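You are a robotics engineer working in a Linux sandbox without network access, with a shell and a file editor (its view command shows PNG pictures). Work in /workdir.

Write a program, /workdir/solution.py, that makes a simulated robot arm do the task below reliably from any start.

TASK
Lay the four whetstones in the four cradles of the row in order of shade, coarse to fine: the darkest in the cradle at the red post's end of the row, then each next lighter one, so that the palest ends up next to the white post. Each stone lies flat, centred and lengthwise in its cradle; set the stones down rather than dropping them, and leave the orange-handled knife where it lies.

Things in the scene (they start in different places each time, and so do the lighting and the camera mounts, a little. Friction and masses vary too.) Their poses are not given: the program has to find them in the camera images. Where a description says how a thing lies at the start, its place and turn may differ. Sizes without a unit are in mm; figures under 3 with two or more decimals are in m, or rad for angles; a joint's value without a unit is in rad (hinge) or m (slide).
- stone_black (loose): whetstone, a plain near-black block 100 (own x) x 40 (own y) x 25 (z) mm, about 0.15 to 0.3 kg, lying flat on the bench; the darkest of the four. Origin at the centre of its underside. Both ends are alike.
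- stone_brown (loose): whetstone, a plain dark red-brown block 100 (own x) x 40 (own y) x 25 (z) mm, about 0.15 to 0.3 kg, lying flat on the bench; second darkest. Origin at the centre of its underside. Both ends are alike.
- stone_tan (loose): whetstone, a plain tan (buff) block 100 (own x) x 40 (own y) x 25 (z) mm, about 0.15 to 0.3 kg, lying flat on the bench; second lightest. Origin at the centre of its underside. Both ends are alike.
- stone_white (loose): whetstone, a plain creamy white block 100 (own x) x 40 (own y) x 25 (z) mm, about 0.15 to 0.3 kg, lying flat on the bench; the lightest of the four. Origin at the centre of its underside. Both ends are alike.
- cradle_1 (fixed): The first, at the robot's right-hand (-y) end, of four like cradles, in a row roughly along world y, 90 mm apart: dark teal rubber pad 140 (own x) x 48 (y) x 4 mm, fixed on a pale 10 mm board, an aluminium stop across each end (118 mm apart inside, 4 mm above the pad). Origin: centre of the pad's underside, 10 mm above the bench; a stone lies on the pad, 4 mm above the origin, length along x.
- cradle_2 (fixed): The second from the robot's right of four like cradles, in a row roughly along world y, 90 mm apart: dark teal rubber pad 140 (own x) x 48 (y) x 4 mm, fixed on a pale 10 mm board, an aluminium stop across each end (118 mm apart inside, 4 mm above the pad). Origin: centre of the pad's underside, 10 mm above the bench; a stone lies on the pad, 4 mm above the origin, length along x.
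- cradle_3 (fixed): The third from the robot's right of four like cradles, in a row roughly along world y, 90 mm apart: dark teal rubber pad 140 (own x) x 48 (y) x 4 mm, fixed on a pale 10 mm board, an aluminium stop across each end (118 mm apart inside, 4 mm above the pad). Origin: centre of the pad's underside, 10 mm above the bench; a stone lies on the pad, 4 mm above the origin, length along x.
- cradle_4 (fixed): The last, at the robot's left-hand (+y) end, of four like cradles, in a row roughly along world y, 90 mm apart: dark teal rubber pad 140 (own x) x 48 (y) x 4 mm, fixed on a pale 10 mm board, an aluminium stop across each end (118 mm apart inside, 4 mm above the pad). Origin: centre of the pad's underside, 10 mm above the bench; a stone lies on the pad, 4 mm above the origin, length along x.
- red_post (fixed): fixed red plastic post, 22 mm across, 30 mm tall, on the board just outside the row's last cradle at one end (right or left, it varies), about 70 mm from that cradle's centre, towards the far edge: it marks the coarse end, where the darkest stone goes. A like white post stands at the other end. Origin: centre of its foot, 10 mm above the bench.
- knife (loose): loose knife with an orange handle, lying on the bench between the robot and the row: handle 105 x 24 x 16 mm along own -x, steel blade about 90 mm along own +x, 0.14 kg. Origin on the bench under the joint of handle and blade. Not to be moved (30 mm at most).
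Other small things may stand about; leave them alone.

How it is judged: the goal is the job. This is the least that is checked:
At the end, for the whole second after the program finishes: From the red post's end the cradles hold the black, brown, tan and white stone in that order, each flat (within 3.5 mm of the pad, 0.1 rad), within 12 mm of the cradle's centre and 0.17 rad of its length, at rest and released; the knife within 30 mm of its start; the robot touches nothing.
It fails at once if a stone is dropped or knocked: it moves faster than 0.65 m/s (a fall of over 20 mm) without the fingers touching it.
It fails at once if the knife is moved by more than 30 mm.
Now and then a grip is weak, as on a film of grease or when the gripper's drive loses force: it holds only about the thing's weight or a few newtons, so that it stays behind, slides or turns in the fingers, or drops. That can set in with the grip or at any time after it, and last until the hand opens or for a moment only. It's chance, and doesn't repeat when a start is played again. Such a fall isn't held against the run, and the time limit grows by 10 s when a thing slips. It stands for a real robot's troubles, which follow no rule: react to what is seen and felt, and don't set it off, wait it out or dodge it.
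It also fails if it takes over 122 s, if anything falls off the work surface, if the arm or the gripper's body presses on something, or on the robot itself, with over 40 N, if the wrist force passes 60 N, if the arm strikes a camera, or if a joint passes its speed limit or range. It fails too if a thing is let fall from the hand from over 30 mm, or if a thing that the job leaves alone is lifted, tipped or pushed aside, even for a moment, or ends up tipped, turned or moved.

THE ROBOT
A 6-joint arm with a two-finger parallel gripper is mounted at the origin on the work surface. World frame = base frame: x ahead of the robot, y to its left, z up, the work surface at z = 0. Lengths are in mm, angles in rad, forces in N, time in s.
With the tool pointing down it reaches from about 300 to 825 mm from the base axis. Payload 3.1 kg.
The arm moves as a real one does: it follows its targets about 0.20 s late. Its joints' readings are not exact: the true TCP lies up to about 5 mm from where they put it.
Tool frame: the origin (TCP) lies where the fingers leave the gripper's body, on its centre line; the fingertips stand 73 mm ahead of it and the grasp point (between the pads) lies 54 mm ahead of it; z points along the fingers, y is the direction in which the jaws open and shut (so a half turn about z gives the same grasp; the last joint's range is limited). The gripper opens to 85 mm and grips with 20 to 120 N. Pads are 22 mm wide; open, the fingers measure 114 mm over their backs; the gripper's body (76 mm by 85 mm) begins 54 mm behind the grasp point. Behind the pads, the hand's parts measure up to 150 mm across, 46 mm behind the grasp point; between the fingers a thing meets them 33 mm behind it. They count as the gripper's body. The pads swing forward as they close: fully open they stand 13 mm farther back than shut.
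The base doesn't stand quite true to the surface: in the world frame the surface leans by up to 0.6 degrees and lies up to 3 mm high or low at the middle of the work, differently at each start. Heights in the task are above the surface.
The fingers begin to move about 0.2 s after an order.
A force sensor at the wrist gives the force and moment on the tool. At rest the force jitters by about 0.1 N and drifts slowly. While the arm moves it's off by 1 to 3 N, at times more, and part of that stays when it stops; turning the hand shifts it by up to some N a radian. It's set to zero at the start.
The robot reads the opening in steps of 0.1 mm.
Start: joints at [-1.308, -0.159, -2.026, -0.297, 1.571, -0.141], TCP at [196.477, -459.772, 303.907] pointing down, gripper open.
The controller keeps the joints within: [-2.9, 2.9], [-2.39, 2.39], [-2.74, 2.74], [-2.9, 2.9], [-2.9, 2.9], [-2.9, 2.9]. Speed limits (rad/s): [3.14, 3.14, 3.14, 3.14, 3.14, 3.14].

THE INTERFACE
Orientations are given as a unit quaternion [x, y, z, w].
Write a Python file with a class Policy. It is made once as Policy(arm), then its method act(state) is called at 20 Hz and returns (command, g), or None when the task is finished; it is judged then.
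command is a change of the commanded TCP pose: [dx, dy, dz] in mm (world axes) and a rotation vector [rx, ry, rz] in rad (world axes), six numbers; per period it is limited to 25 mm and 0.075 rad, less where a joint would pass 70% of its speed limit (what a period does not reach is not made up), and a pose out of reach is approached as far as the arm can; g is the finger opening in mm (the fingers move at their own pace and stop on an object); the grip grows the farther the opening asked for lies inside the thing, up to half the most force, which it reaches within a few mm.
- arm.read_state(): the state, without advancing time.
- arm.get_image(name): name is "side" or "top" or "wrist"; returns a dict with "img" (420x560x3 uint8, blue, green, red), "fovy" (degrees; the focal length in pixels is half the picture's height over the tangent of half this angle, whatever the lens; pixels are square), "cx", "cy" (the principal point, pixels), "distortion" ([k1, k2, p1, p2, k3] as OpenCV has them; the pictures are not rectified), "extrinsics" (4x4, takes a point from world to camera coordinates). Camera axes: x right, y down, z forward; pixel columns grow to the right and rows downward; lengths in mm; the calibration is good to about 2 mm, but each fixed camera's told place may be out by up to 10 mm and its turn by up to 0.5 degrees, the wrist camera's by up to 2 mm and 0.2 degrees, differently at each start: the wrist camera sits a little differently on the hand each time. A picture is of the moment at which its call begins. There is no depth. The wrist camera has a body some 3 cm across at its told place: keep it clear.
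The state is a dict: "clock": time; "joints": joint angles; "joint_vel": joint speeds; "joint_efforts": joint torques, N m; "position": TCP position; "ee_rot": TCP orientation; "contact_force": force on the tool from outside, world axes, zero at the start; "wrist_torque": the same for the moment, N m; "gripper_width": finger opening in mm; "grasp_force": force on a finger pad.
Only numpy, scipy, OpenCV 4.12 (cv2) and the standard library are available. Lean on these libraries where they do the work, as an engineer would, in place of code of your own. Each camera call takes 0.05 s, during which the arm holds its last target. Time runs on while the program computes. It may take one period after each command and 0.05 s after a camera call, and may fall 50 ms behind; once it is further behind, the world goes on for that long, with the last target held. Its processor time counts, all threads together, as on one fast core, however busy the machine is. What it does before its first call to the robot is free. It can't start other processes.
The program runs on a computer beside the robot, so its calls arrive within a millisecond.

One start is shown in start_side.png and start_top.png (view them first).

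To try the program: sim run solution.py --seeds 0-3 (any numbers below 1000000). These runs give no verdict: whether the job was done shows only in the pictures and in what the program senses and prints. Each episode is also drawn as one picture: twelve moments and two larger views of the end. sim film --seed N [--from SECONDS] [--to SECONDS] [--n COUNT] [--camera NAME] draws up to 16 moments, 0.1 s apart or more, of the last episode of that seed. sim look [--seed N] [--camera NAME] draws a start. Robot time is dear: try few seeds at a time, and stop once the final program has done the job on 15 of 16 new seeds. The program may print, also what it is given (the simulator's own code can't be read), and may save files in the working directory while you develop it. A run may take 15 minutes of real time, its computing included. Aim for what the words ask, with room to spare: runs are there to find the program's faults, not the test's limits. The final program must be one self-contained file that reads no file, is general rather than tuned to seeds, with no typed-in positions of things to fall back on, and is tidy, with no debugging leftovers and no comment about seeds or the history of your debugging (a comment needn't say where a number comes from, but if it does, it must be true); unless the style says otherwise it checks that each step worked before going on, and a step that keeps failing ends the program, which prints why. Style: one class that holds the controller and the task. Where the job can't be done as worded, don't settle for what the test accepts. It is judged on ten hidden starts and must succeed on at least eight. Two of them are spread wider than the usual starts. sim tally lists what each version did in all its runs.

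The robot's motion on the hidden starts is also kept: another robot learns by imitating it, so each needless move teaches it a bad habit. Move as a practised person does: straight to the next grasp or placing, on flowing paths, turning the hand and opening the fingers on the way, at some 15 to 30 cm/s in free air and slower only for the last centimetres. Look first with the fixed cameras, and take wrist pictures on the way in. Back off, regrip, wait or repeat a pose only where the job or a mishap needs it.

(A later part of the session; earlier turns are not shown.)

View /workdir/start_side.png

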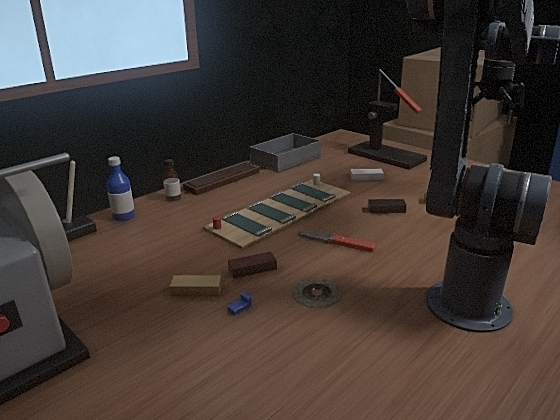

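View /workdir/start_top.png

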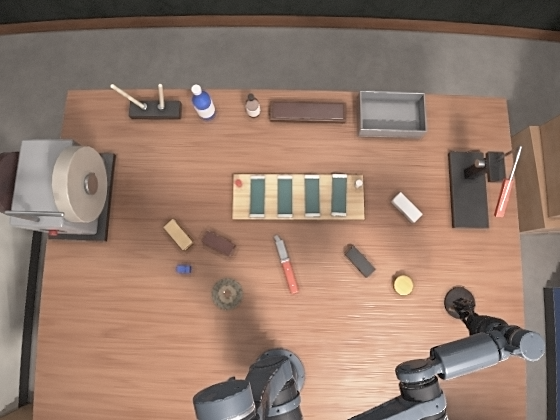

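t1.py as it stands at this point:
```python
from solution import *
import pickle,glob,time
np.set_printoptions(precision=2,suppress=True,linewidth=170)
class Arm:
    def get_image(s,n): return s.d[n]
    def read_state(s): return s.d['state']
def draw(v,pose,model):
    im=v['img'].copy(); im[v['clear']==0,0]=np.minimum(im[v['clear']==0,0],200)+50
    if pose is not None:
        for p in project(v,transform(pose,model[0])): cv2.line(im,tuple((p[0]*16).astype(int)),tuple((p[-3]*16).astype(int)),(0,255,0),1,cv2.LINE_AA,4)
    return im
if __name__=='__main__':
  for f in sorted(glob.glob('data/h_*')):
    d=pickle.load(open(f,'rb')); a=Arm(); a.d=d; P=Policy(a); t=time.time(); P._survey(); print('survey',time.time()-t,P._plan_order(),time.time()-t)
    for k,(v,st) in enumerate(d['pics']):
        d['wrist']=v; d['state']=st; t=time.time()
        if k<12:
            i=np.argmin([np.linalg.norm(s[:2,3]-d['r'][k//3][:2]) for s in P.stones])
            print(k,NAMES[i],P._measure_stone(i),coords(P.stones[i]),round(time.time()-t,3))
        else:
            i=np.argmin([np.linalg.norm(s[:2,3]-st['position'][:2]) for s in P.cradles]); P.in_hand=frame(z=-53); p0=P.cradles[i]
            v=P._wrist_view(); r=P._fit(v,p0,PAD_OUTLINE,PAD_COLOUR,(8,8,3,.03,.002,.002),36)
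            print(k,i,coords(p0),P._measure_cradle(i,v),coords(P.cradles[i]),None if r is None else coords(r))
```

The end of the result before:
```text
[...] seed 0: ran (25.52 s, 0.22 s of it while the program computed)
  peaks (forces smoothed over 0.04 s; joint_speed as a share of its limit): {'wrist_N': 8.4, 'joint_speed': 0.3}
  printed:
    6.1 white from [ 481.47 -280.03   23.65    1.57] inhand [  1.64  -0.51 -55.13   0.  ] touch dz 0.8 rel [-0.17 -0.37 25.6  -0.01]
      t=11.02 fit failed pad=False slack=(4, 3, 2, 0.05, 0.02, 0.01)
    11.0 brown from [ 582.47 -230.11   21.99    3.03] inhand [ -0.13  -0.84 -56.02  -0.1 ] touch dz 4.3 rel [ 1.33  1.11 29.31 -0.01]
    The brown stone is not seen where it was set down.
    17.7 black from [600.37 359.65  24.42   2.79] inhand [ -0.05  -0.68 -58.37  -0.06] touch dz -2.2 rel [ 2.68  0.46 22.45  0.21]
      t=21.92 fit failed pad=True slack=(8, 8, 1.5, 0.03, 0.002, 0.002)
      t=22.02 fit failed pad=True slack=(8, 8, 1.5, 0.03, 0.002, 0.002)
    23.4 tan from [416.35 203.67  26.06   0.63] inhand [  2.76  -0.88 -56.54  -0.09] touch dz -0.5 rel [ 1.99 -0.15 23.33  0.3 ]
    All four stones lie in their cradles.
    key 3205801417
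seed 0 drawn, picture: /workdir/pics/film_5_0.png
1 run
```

View /workdir/pics/film_5_0.png

```bash
cd /workdir; cat > show.py <<'E'
from t1 import *
import sys
L=pickle.load(open(f'data/r_{sys.argv[1]}.pkl','rb')); t0,t1_=float(sys.argv[2]),float(sys.argv[3]); out=[]
for f in L['fits']:
    if t0<=f['t']<=t1_:
        v=f['view']; v['clear']=v['clear'].astype(np.float32); m=PAD_OUTLINE if f['pad'] else STONE_OUTLINE
        r=Policy._fit(v,f['pose'],m,f['shade'],f['slack'],f['search'])
        im=draw(v,r if r is not None else f['pose'],m); cv2.putText(im,f"{f['t']:.2f} {'ok' if r is not None else 'FAIL'}",(5,20),0,.7,(0,255,255),2); out.append(im)
        print(round(f['t'],2),f['pad'],coords(f['pose']),None if r is None else (coords(r),coords(np.linalg.inv(v['hand'])@r)))
out=out[:16]; n=4 if len(out)>9 else 3
out+=[out[0]*0]*(-len(out)%n)
cv2.imwrite('m.png',np.vstack([np.hstack(out[n*r:n*r+n]) for r in range(len(out)//n)]))
E
cat > trace.py <<'E'
from t1 import *
import sys
L=pickle.load(open(f'data/r_{sys.argv[1]}.pkl','rb')); t0,t1_=float(sys.argv[2]),float(sys.argv[3]); pv=None
for st,c,g in L['log']:
    if t0<=st['clock']<=t1_:
        v=0 if pv is None else (st['position']-pv['position'])/(st['clock']-pv['clock'])
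        print(f"{st['clock']:.2f}",c[:5],st['position'],np.round(v),st['contact_force'],g,round(st['gripper_width'],1),round(st['grasp_force'],1))
    pv=st
E
python3 show.py 3205801417 0 13; python3 trace.py 3205801417 1.5 7
```

View /workdir/m.png

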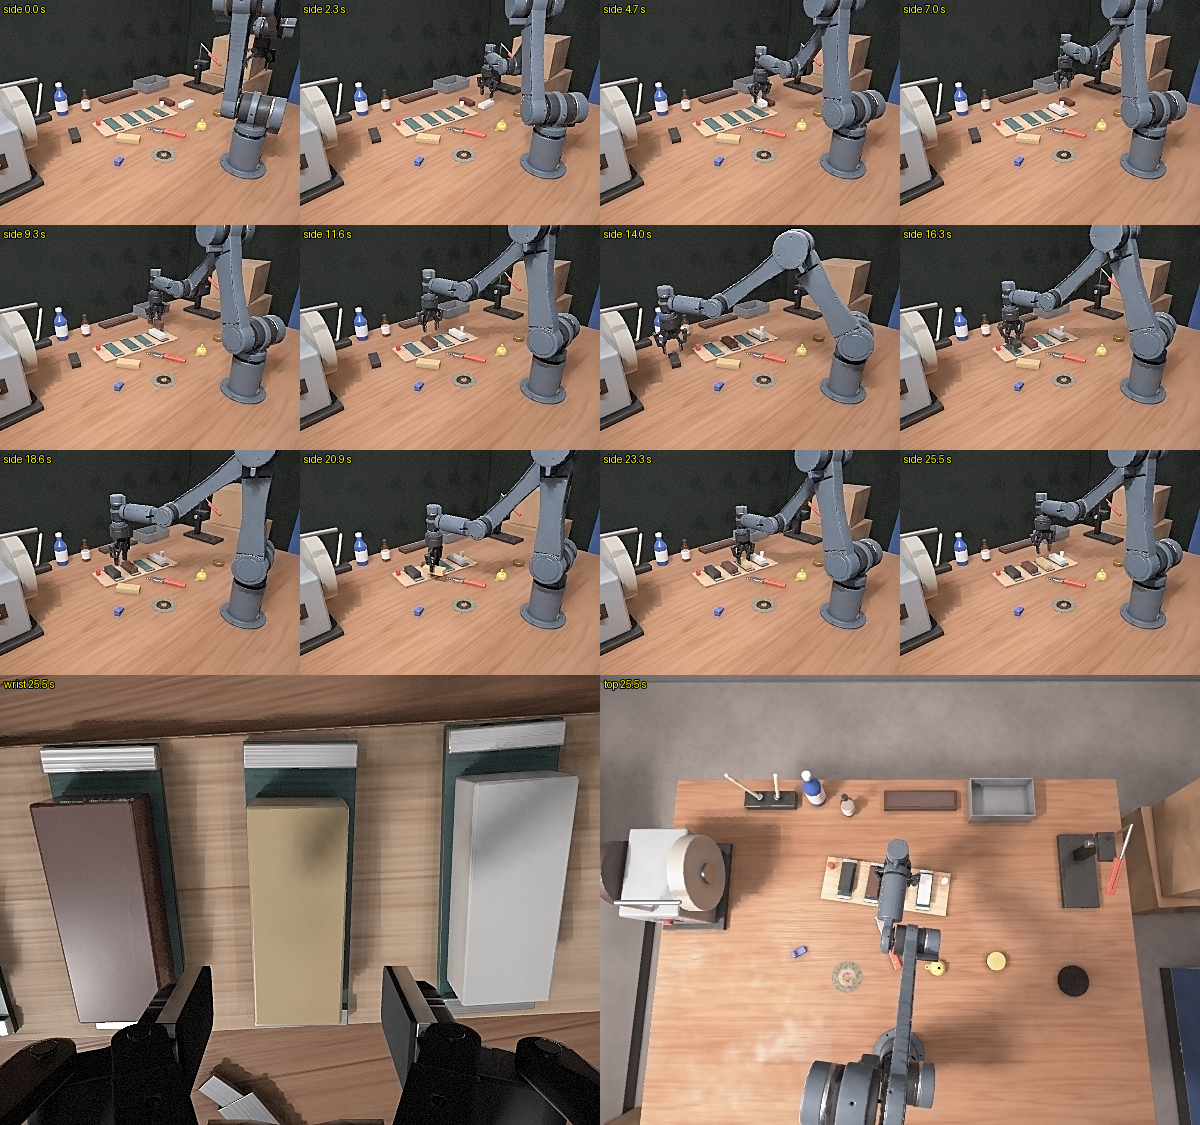

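```text
1.82 False [ 481.5  -281.     25.      1.57    0.      0.  ] (array([ 481.49, -280.03,   23.75,    1.57,    0.  ,    0.  ]), array([ -10.25,   10.43, -166.89,    3.11,    0.  ,    0.  ]))
1.92 False [ 479.99 -279.03   25.      1.57    0.      0.  ] (array([ 481.47, -280.03,   23.65,    1.57,    0.  ,   -0.  ]), array([  -5.39,    1.67, -153.61,    3.13,    0.  ,   -0.  ]))
3.37 False [ 479.5  -278.02   43.6    -1.56    0.01   -0.01] (array([ 478.95, -279.38,   41.95,   -1.56,   -0.05,   -0.01]), array([  1.48,  -0.55, -56.77,  -0.  ,  -0.05,  -0.  ]))
4.72 False [526.81 -99.98  77.52  -0.26   0.     0.  ] (array([ 529.27, -100.55,   75.99,   -0.27,   -0.06,   -0.  ]), array([  3.99,  -0.46, -56.66,  -0.01,  -0.06,  -0.  ]))
4.72 True [530.04 -86.98  12.65  -0.17   0.     0.  ] (array([530.08, -89.01,  12.8 ,  -0.13,  -0.  ,   0.  ]), array([   1.57,   10.88, -119.85,    0.13,    0.  ,    0.  ]))
5.02 False [530.48 -90.33  60.35  -0.16   0.    -0.  ] (array([528.16, -90.01,  59.13,  -0.16,  -0.06,  -0.  ]), array([  1.64,  -0.51, -56.34,  -0.01,  -0.06,  -0.  ]))
5.02 True [530.08 -89.01  12.8   -0.13  -0.     0.  ] (array([530.17, -89.05,  12.91,  -0.13,  -0.  ,   0.  ]), array([   3.31,    0.76, -102.57,    0.02,    0.  ,    0.  ]))
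6.12 False [530.36 -89.11  38.69  -0.13  -0.    -0.  ] (array([529.95, -89.4 ,  38.51,  -0.13,  -0.  ,  -0.  ]), array([  1.25,  -0.81, -55.11,  -0.  ,   0.  ,  -0.  ]))
7.17 False [ 581.52 -229.06   24.33    2.97    0.      0.  ] (array([ 582.44, -229.91,   21.38,    3.03,    0.  ,    0.  ]), array([   7.04,  -20.74, -151.89,   -3.08,   -0.  ,   -0.  ]))
7.52 False [ 583.44 -228.91   24.33    3.14    0.      0.  ] (array([ 582.47, -230.11,   21.99,    3.03,    0.  ,   -0.  ]), array([  -3.86,    1.33, -115.81,   -3.12,   -0.01,   -0.  ]))
8.72 False [ 579.48 -228.26   43.51   -0.11    0.01    0.  ] (array([ 581.03, -229.04,   42.21,   -0.11,   -0.1 ,    0.  ]), array([  0.28,  -0.61, -56.02,  -0.  ,  -0.1 ,   0.  ]))
10.02 False [556.92  65.91  76.25  -0.16  -0.    -0.  ] (array([556.8 ,  65.91,  75.46,  -0.16,  -0.01,  -0.  ]), array([  0.23,  -0.63, -56.81,  -0.  ,  -0.1 ,   0.  ]))
10.02 True [558.26  88.41  10.99  -0.17   0.     0.  ] (array([554.87,  81.27,  11.3 ,  -0.18,  -0.  ,   0.  ]), array([   1.99,   14.27, -121.09,   -0.02,   -0.1 ,    0.  ]))
10.12 False [555.09  77.99  69.46  -0.17   0.    -0.  ] (array([554.56,  77.86,  68.16,  -0.17,   0.03,  -0.  ]), array([ -0.13,  -0.84, -57.37,  -0.  ,  -0.07,   0.  ]))
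10.12 True [554.87  81.27  11.3   -0.18  -0.     0.  ] (array([555.1 ,  80.71,  11.56,  -0.18,  -0.  ,   0.  ]), array([   5.78,    2.12, -113.65,   -0.01,   -0.1 ,    0.  ]))
11.02 False [556.61  81.57  40.87  -0.18  -0.     0.  ] None
12.22 False [553.61  82.57  43.87   2.97   0.     0.  ] (array([554.86,  81.56,  43.25,   2.98,   0.05,  -0.02]), array([  14.5 ,    0.8 , -184.53,   -3.12,    0.05,   -0.02]))
1.52 [ 463.58 -296.89  197.18   -1.54    0.  ] [ 409.28 -331.66  223.2 ] [231. 138. -98.] [ 2.27  0.19 -0.35] 55.0 55.0 0.0
1.57 [ 471.15 -292.28  190.18   -1.55    0.  ] [ 420.81 -324.87  218.47] [231. 136. -95.] [ 1.5  -0.62  0.08] 55.0 55.0 0.0
1.62 [ 477.33 -288.51  183.18   -1.56    0.  ] [ 431.93 -318.12  213.55] [222. 135. -98.] [1.81 0.03 0.45] 55.0 55.0 0.0
1.67 [ 482.12 -285.59  176.18   -1.56    0.  ] [ 442.64 -311.47  208.56] [ 214.  133. -100.] [ 2.78 -1.4   0.28] 55.0 55.0 0.0
1.72 [ 485.52 -283.51  169.18   -1.57    0.  ] [ 452.81 -304.77  203.11] [ 203.  134. -109.] [2.74 0.13 0.1 ] 55.0 55.0 0.0
1.77 [ 487.54 -282.28  162.18   -1.57    0.  ] [ 462.23 -297.92  197.04] [ 188.  137. -121.] [ 2.16  0.28 -0.44] 55.0 55.0 0.0
1.82 [ 487.31 -281.    155.18   -1.57   -0.  ] [ 470.87 -291.13  190.57] [ 173.  136. -129.] [ 8.95  8.29 -0.47] 55.0 55.0 0.0
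1.92 [ 482.26 -280.06  141.18   -1.57   -0.  ] [ 479.98 -285.63  177.25] [  91.   55. -133.] [ 3.17 -0.86 -0.41] 55.0 55.0 0.0
2.02 [ 481.47 -280.02  127.18   -1.57   -0.  ] [ 485.64 -282.23  168.01] [ 57.  34. -92.] [ 2.26 -0.93 -0.47] 55.0 55.0 0.0
2.07 [ 481.47 -280.02  120.18   -1.57   -0.  ] [ 487.83 -282.3   165.11] [ 44.  -2. -58.] [ 3.38 -1.17  0.4 ] 55.0 55.0 0.0
2.12 [ 481.47 -280.02  113.18   -1.57   -0.  ] [ 488.71 -282.73  160.37] [ 18.  -9. -95.] [ 2.68 -1.45  2.83] 55.0 55.0 0.0
2.17 [ 481.47 -280.02  106.18   -1.57   -0.  ] [ 487.88 -282.15  151.13] [ -17.   12. -185.] [ 2.   -0.95 -0.31] 55.0 55.0 0.0
2.22 [ 481.47 -280.02   99.18   -1.57   -0.  ] [ 486.93 -281.41  141.57] [ -19.   15. -191.] [ 1.49 -1.27 -0.38] 55.0 55.0 0.0
2.27 [ 481.47 -280.02   92.18   -1.57   -0.  ] [ 486.59 -281.15  133.37] [  -7.    5. -164.] [ 2.31 -0.5   0.34] 55.0 55.0 0.0
2.32 [ 481.47 -280.02   85.84   -1.57   -0.  ] [ 486.4  -281.02  125.6 ] [  -4.    3. -155.] [ 2.12 -0.22  0.85] 55.0 55.0 0.0
2.37 [ 481.47 -280.02   81.75   -1.57   -0.  ] [ 486.26 -280.87  118.  ] [  -3.    3. -152.] [ 2.06 -0.78 -0.32] 55.0 55.0 0.0
2.42 [ 481.47 -280.02   78.75   -1.57   -0.  ] [ 486.16 -280.85  110.69] [  -2.    1. -146.] [ 2.57 -0.83 -0.07] 55.0 55.0 0.0
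2.47 [ 481.47 -280.02   76.83   -1.57   -0.  ] [ 486.04 -280.73  103.74] [  -2.    2. -139.] [ 2.43 -0.65 -0.24] 55.0 55.0 0.0
2.52 [ 481.47 -280.02   76.65   -1.57   -0.  ] [ 485.89 -280.65   97.63] [  -3.    2. -122.] [ 1.99 -1.16 -0.59] 55.0 55.0 0.0
2.57 [ 481.47 -280.02   76.65   -1.57   -0.  ] [ 485.83 -280.57   92.65] [  -1.    2. -100.] [ 2.62 -1.11 -0.01] 55.0 55.0 0.0
2.62 [ 481.47 -280.02   76.65   -1.57   -0.  ] [ 485.47 -280.34   88.4 ] [ -7.   5. -85.] [ 2.47 -1.14 -0.34] 30.0 55.0 0.0
2.67 [ 481.47 -280.02   76.65   -1.57   -0.  ] [ 484.83 -279.94   84.87] [-13.   8. -71.] [ 2.42 -0.74 -0.56] 30.0 55.0 0.0
2.72 [ 481.47 -280.02   76.65   -1.57   -0.  ] [ 484.28 -279.68   82.42] [-11.   5. -49.] [ 2.48 -0.47 -0.75] 30.0 55.0 0.0
2.77 [ 481.47 -280.02   76.65   -1.57   -0.  ] [ 483.94 -279.42   80.8 ] [ -7.   5. -32.] [ 2.78 -0.41 -0.49] 30.0 55.0 0.0
2.82 [ 481.47 -280.02   76.65   -1.57   -0.  ] [ 483.6  -279.26   79.67] [ -7.   3. -23.] [ 2.49 -0.95 -0.17] 30.0 55.0 0.0
2.87 [ 481.47 -280.02   76.65   -1.57   -0.  ] [ 483.37 -279.09   78.88] [ -5.   4. -16.] [ 2.42 -1.08 -0.05] 30.0 49.1 0.0
2.92 [ 481.47 -280.02   76.65   -1.57   -0.  ] [ 483.05 -279.08   78.29] [ -6.   0. -12.] [-0.65  4.19  5.28] 30.0 41.7 2.5
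2.97 [ 481.47 -280.02   78.9    -1.57   -0.  ] [ 483.13 -279.65   78.78] [  2. -11.  10.] [ 3.95 -1.71  0.32] 30.0 38.5 63.8
3.02 [ 481.47 -280.02   83.4    -1.57   -0.  ] [ 483.02 -279.68   78.55] [-2. -1. -5.] [0.62 1.17 8.96] 30.0 38.5 65.3
3.07 [ 481.47 -280.02   90.15   -1.57   -0.  ] [ 482.99 -279.75   78.57] [-1. -1.  0.] [1.75 0.52 4.16] 30.0 38.5 64.7
3.12 [ 481.47 -280.02   99.15   -1.57   -0.  ] [ 482.94 -279.81   78.58] [-1. -1.  0.] [ 2.84 -0.23  5.09] 30.0 38.5 64.8
3.17 [ 481.81 -278.67  108.65   -1.56   -0.  ] [ 482.18 -279.58   78.61] [-15.   5.   1.] [ 3.01 -1.44 -1.29] 30.0 38.5 64.0
3.22 [ 482.48 -275.96  117.77   -1.54   -0.  ] [ 480.74 -278.89   79.76] [-29.  14.  23.] [ 1.82 -1.24 -4.14] 30.0 38.5 63.9
3.27 [ 483.5  -271.89  125.26   -1.51   -0.  ] [ 480.32 -278.6    84.39] [-8.  6. 93.] [ 2.56 -0.85 -3.65] 30.0 38.5 63.9
3.32 [ 484.85 -266.48  131.12   -1.47   -0.  ] [ 480.28 -278.54   91.47] [ -1.   1. 141.] [ 3.2  -2.07 -2.69] 30.0 38.5 63.9
3.37 [ 486.54 -259.7   135.36   -1.42   -0.  ] [ 479.85 -278.18   98.73] [ -9.   7. 145.] [ 2.19 -1.71 -2.98] 30.0 38.5 63.9
3.47 [ 488.51 -251.54  137.98   -1.36   -0.  ] [ 479.79 -276.41  113.46] [ -1.  18. 147.] [ 2.21 -1.23 -1.57] 30.0 38.5 63.9
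3.52 [ 490.48 -243.38  138.77   -1.3    -0.  ] [ 480.04 -274.61  118.87] [  5.  36. 108.] [ 2.28 -0.62 -2.86] 30.0 38.5 63.9
3.57 [ 492.45 -235.21  138.77   -1.25   -0.  ] [ 480.65 -272.34  123.66] [12. 45. 96.] [ 1.83 -1.73 -2.99] 30.0 38.5 63.9
3.62 [ 494.42 -227.05  138.77   -1.19   -0.  ] [ 481.54 -269.11  128.29] [18. 65. 93.] [-1.93 -6.12 -2.49] 30.0 38.5 63.9
3.67 [ 496.39 -218.88  138.77   -1.13   -0.  ] [ 483.74 -262.38  131.29] [ 44. 135.  60.] [ 1.28 -0.96 -2.25] 30.0 38.5 63.9
3.72 [ 498.36 -210.72  138.77   -1.07   -0.  ] [ 485.48 -255.34  133.  ] [ 35. 141.  34.] [ 0.77 -0.89 -2.27] 30.0 38.5 63.9
3.77 [ 500.34 -202.56  138.77   -1.01   -0.  ] [ 487.33 -247.94  134.07] [ 37. 148.  22.] [ 0.94 -0.83 -2.08] 30.0 38.5 63.9
3.82 [ 502.31 -194.39  138.77   -0.95   -0.  ] [ 489.32 -240.18  134.76] [ 40. 155.  14.] [ 1.44 -0.19 -2.56] 30.0 38.5 63.9
3.87 [ 504.28 -186.23  138.77   -0.89   -0.  ] [ 491.33 -232.3   135.17] [ 40. 158.   8.] [ 0.8   0.11 -2.72] 30.0 38.5 63.9
3.92 [ 506.25 -178.06  138.77   -0.84   -0.  ] [ 493.29 -224.27  135.31] [ 39. 161.   3.] [ 0.15  0.01 -3.26] 30.0 38.5 63.9
3.97 [ 508.22 -169.9   138.77   -0.78   -0.  ] [ 495.23 -216.15  135.27] [ 39. 162.  -1.] [-0.84 -0.03 -2.88] 30.0 38.5 63.9
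4.02 [ 510.19 -161.73  138.77   -0.72   -0.  ] [ 497.15 -207.99  135.14] [ 38. 163.  -3.] [-1.31  0.84 -2.03] 30.0 38.5 63.9
4.07 [ 512.16 -153.57  138.77   -0.66   -0.  ] [ 499.07 -199.82  134.98] [ 38. 163.  -3.] [-1.3  -0.45 -1.48] 30.0 38.5 63.9
4.12 [ 514.13 -145.41  138.77   -0.6    -0.  ] [ 500.99 -191.64  134.8 ] [ 38. 164.  -4.] [-1.36 -0.68 -2.4 ] 30.0 38.5 63.9
4.17 [ 516.1  -137.24  138.77   -0.54   -0.  ] [ 502.92 -183.47  134.61] [ 39. 163.  -4.] [-2.21 -1.25 -2.51] 30.0 38.5 63.8
4.22 [ 518.07 -129.08  138.77   -0.48   -0.  ] [ 504.87 -175.31  134.44] [ 39. 163.  -3.] [-2.4  -0.95 -1.9 ] 30.0 38.5 63.8
4.27 [ 520.04 -120.91  138.77   -0.42   -0.  ] [ 506.84 -167.17  134.31] [ 40. 163.  -3.] [-2.7  -0.86 -2.09] 30.0 38.5 63.8
4.32 [ 521.92 -113.12  138.77   -0.37   -0.  ] [ 508.98 -159.11  134.4 ] [ 43. 161.   2.] [-3.15 -0.27 -2.41] 30.0 38.5 63.8
4.37 [ 523.56 -106.32  138.77   -0.32   -0.  ] [ 511.09 -151.05  134.48] [ 42. 161.   1.] [-4.32 -0.1  -2.95] 30.0 38.5 63.8
4.42 [ 524.97 -100.49  138.77   -0.28   -0.  ] [ 513.16 -142.99  134.48] [ 41. 161.   0.] [-4.91 -0.17 -2.38] 30.0 38.5 63.8
4.47 [526.14 -95.65 136.52  -0.24  -0.  ] [ 515.17 -135.04  134.46] [ 40. 159.  -0.] [-4.36  0.26 -3.38] 30.0 38.5 63.8
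4.52 [527.07 -91.79 132.02  -0.22  -0.  ] [ 517.15 -127.27  134.47] [ 40. 155.   0.] [-4.38 -0.65 -3.15] 30.0 38.5 63.8
4.57 [527.76 -88.91 126.41  -0.19  -0.  ] [ 519.1  -119.69  134.65] [ 39. 152.   4.] [-4.45 -0.67 -3.27] 30.0 38.5 63.8
4.62 [528.22 -87.02 120.83  -0.18  -0.  ] [ 521.19 -112.35  135.24] [ 42. 147.  12.] [-5.4  -1.41 -2.64] 30.0 38.5 63.8
4.67 [528.43 -86.14 115.78  -0.17  -0.  ] [ 523.73 -105.14  135.24] [ 51. 144.   0.] [-4.73 -2.46 -1.48] 30.0 38.5 63.8
4.72 [527.77 -86.36 112.97  -0.16  -0.  ] [525.35 -99.02 132.64] [ 32. 122. -52.] [-5.06 -0.37 -1.64] 30.0 38.5 63.8
4.82 [526.07 -87.89 114.11  -0.13  -0.  ] [526.14 -93.63 124.28] [  8.  54. -84.] [-5.79 -1.68 -3.32] 30.0 38.5 63.9
4.87 [525.93 -88.01 113.56  -0.13  -0.  ] [526.69 -91.18 120.99] [ 11.  49. -66.] [-5.45 -1.37 -2.62] 30.0 38.5 63.9
4.92 [525.93 -88.01 110.75  -0.13  -0.  ] [526.78 -90.05 118.43] [  2.  22. -51.] [-5.34 -1.   -2.71] 30.0 38.5 63.9
4.97 [525.93 -88.01 108.99  -0.13  -0.  ] [526.48 -89.49 116.64] [ -6.  11. -36.] [-5.98 -1.92 -2.63] 30.0 38.5 63.9
5.02 [528.04 -88.26 104.97  -0.13  -0.  ] [526.41 -89.21 115.46] [ -1.   6. -24.] [-5.84 -2.2  -2.38] 30.0 38.5 63.9
5.12 [528.36 -88.3   98.45  -0.13  -0.  ] [526.06 -88.8  112.31] [ -3.   4. -32.] [-6.67 -2.   -2.86] 30.0 38.5 63.9
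5.17 [528.36 -88.3   97.85  -0.13  -0.  ] [526.25 -88.63 110.81] [  4.   3. -30.] [-6.55 -2.59 -2.6 ] 30.0 38.5 63.9
5.22 [528.36 -88.3   97.25  -0.13  -0.  ] [526.72 -88.54 108.58] [  9.   2. -45.] [-5.47 -2.55 -1.28] 30.0 38.5 63.9
5.27 [528.36 -88.3   96.65  -0.13  -0.  ] [526.59 -88.32 104.76] [ -3.   4. -76.] [-5.95 -2.64 -2.87] 30.0 38.5 63.9
5.32 [528.36 -88.3   96.05  -0.13  -0.  ] [526.61 -88.17 101.63] [  0.   3. -63.] [-6.08 -2.04 -3.61] 30.0 38.5 63.9
5.37 [528.36 -88.3   95.45  -0.13  -0.  ] [526.87 -88.13  99.67] [  5.   1. -39.] [-6.09 -2.03 -2.43] 30.0 38.5 63.9
5.42 [528.36 -88.3   94.85  -0.13  -0.  ] [526.99 -88.08  98.09] [  2.   1. -32.] [-6.25 -1.83 -3.  ] 30.0 38.5 63.9
5.47 [528.36 -88.3   94.25  -0.13  -0.  ] [527.1  -88.05  96.93] [  2.   1. -23.] [-6.29 -2.06 -2.55] 30.0 38.5 63.9
5.52 [528.36 -88.3   93.65  -0.13  -0.  ] [527.23 -88.05  96.07] [  3.  -0. -17.] [-6.32 -2.26 -2.23] 30.0 38.5 63.9
5.57 [528.36 -88.3   93.05  -0.13  -0.  ] [527.31 -88.04  95.31] [  2.   0. -15.] [-6.26 -2.19 -2.34] 30.0 38.5 63.9
5.62 [528.36 -88.3   92.45  -0.13  -0.  ] [527.39 -88.05  94.64] [  1.  -0. -13.] [-6.28 -1.88 -2.35] 30.0 38.5 63.9
5.67 [528.36 -88.3   91.85  -0.13  -0.  ] [527.47 -88.06  94.05] [  2.  -0. -12.] [-6.27 -2.01 -1.72] 30.0 38.5 63.9
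5.72 [528.36 -88.3   91.25  -0.13  -0.  ] [527.79 -88.15  93.89] [ 6. -2. -3.] [-6.27 -2.24  0.02] 30.0 38.5 64.1
5.77 [528.36 -88.3   93.84  -0.13  -0.  ] [528.11 -88.22  93.84] [ 6. -2. -1.] [-7.47 -1.89  4.18] 30.0 38.5 64.6
5.82 [528.36 -88.3   93.84  -0.13  -0.  ] [528.42 -88.31  93.81] [ 6. -2. -1.] [-8.42 -1.55  7.88] 55.0 38.5 65.1
5.87 [528.36 -88.3   93.84  -0.13  -0.  ] [528.54 -88.34  93.81] [ 2. -1. -0.] [-8.12 -1.43  8.06] 55.0 38.5 65.2
5.92 [528.36 -88.3   93.84  -0.13  -0.  ] [528.54 -88.35  93.81] [ 0. -0.  0.] [-8.21 -1.33  8.12] 55.0 38.5 65.2
5.97 [528.36 -88.3   93.84  -0.13  -0.  ] [528.54 -88.34  93.8 ] [-0.  0. -0.] [-8.25 -1.54  8.14] 55.0 38.5 65.2
6.02 [528.36 -88.3   93.84  -0.13  -0.  ] [528.54 -88.33  93.8 ] [0. 0. 0.] [-8.25 -1.45  7.99] 55.0 38.5 65.2
6.07 [528.36 -88.3   93.84  -0.13  -0.  ] [527.8  -88.21  92.6 ] [-15.   2. -24.] [-7.08 -1.58 -1.19] 55.0 44.5 0.0
6.12 [528.36 -88.3   96.09  -0.13  -0.  ] [528.44 -88.33  93.6 ] [13. -3. 20.] [-5.68 -1.87  1.17] 55.0 51.7 0.0
6.22 [528.36 -88.3  107.34  -0.13  -0.  ] [528.18 -88.26  93.09] [-3.  1. -5.] [-5.86 -2.38 -0.03] 55.0 55.0 0.0
6.27 [528.36 -88.3  116.34  -0.13  -0.  ] [528.06 -88.25  92.96] [-3.  0. -3.] [-6.01 -2.45  0.63] 55.0 55.0 0.0
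6.32 [529.21 -90.39 125.84  -0.13  -0.  ] [526.88 -87.97  92.25] [-24.   6. -14.] [-6.93 -2.27 -1.65] 55.0 55.0 0.0
6.37 [530.89 -94.56 135.34  -0.14  -0.  ] [526.53 -87.81  95.52] [-7.  3. 66.] [-6.89 -2.18 -1.65] 55.0 55.0 0.0
6.42 [ 533.41 -100.82  144.84   -0.14   -0.  ] [527.28 -88.04 102.06] [ 15.  -5. 131.] [-7.01 -1.79 -0.97] 55.0 55.0 0.0
6.47 [ 536.78 -109.17  154.34   -0.14   -0.  ] [528.25 -88.33 109.63] [ 19.  -6. 151.] [-6.88 -2.37 -0.42] 55.0 55.0 0.0
6.52 [ 540.99 -119.6   162.34   -0.14   -0.  ] [529.52 -89.22 117.74] [ 25. -18. 162.] [-7.31 -1.63 -0.84] 55.0 55.0 0.0
6.57 [ 546.03 -132.12  168.7    -0.15   -0.  ] [531.25 -92.37 126.33] [ 34. -63. 172.] [-7.28 -2.23 -0.52] 55.0 55.0 0.0
6.62 [ 551.08 -144.64  173.45   -0.15   -0.  ] [533.71 -97.24 135.2 ] [ 49. -97. 177.] [-6.64 -1.01 -0.13] 55.0 55.0 0.0
6.67 [ 556.13 -157.16  176.57   -0.15   -0.  ] [ 536.94 -104.08  143.86] [  64. -137.  173.] [-5.42 -1.47 -0.  ] 55.0 55.0 0.0
6.72 [ 561.18 -169.68  178.     -0.16   -0.  ] [ 540.79 -112.74  151.8 ] [  77. -173.  159.] [-5.65 -2.    1.05] 55.0 55.0 0.0
6.77 [ 566.23 -182.2   178.     -0.16   -0.  ] [ 545.06 -122.74  158.68] [  85. -200.  138.] [-5.86 -1.88 -0.38] 55.0 55.0 0.0
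6.82 [ 570.77 -193.49  178.     -0.16   -0.  ] [ 549.46 -133.65  165.73] [  88. -218.  141.] [-6.74 -2.08 -0.15] 55.0 55.0 0.0
6.87 [ 574.72 -203.26  178.     -0.17   -0.  ] [ 554.95 -145.3   172.14] [ 110. -233.  128.] [-5.65 -1.77  2.39] 55.0 55.0 0.0
6.92 [ 578.05 -211.53  175.75   -0.17   -0.  ] [ 559.73 -157.17  175.53] [  96. -237.   68.] [-7.01 -1.86  1.26] 55.0 55.0 0.0
6.97 [ 580.77 -218.29  171.25   -0.17   -0.  ] [ 564.15 -168.7   177.25] [  88. -231.   34.] [-6.01 -2.08  0.3 ] 55.0 55.0 0.0
```

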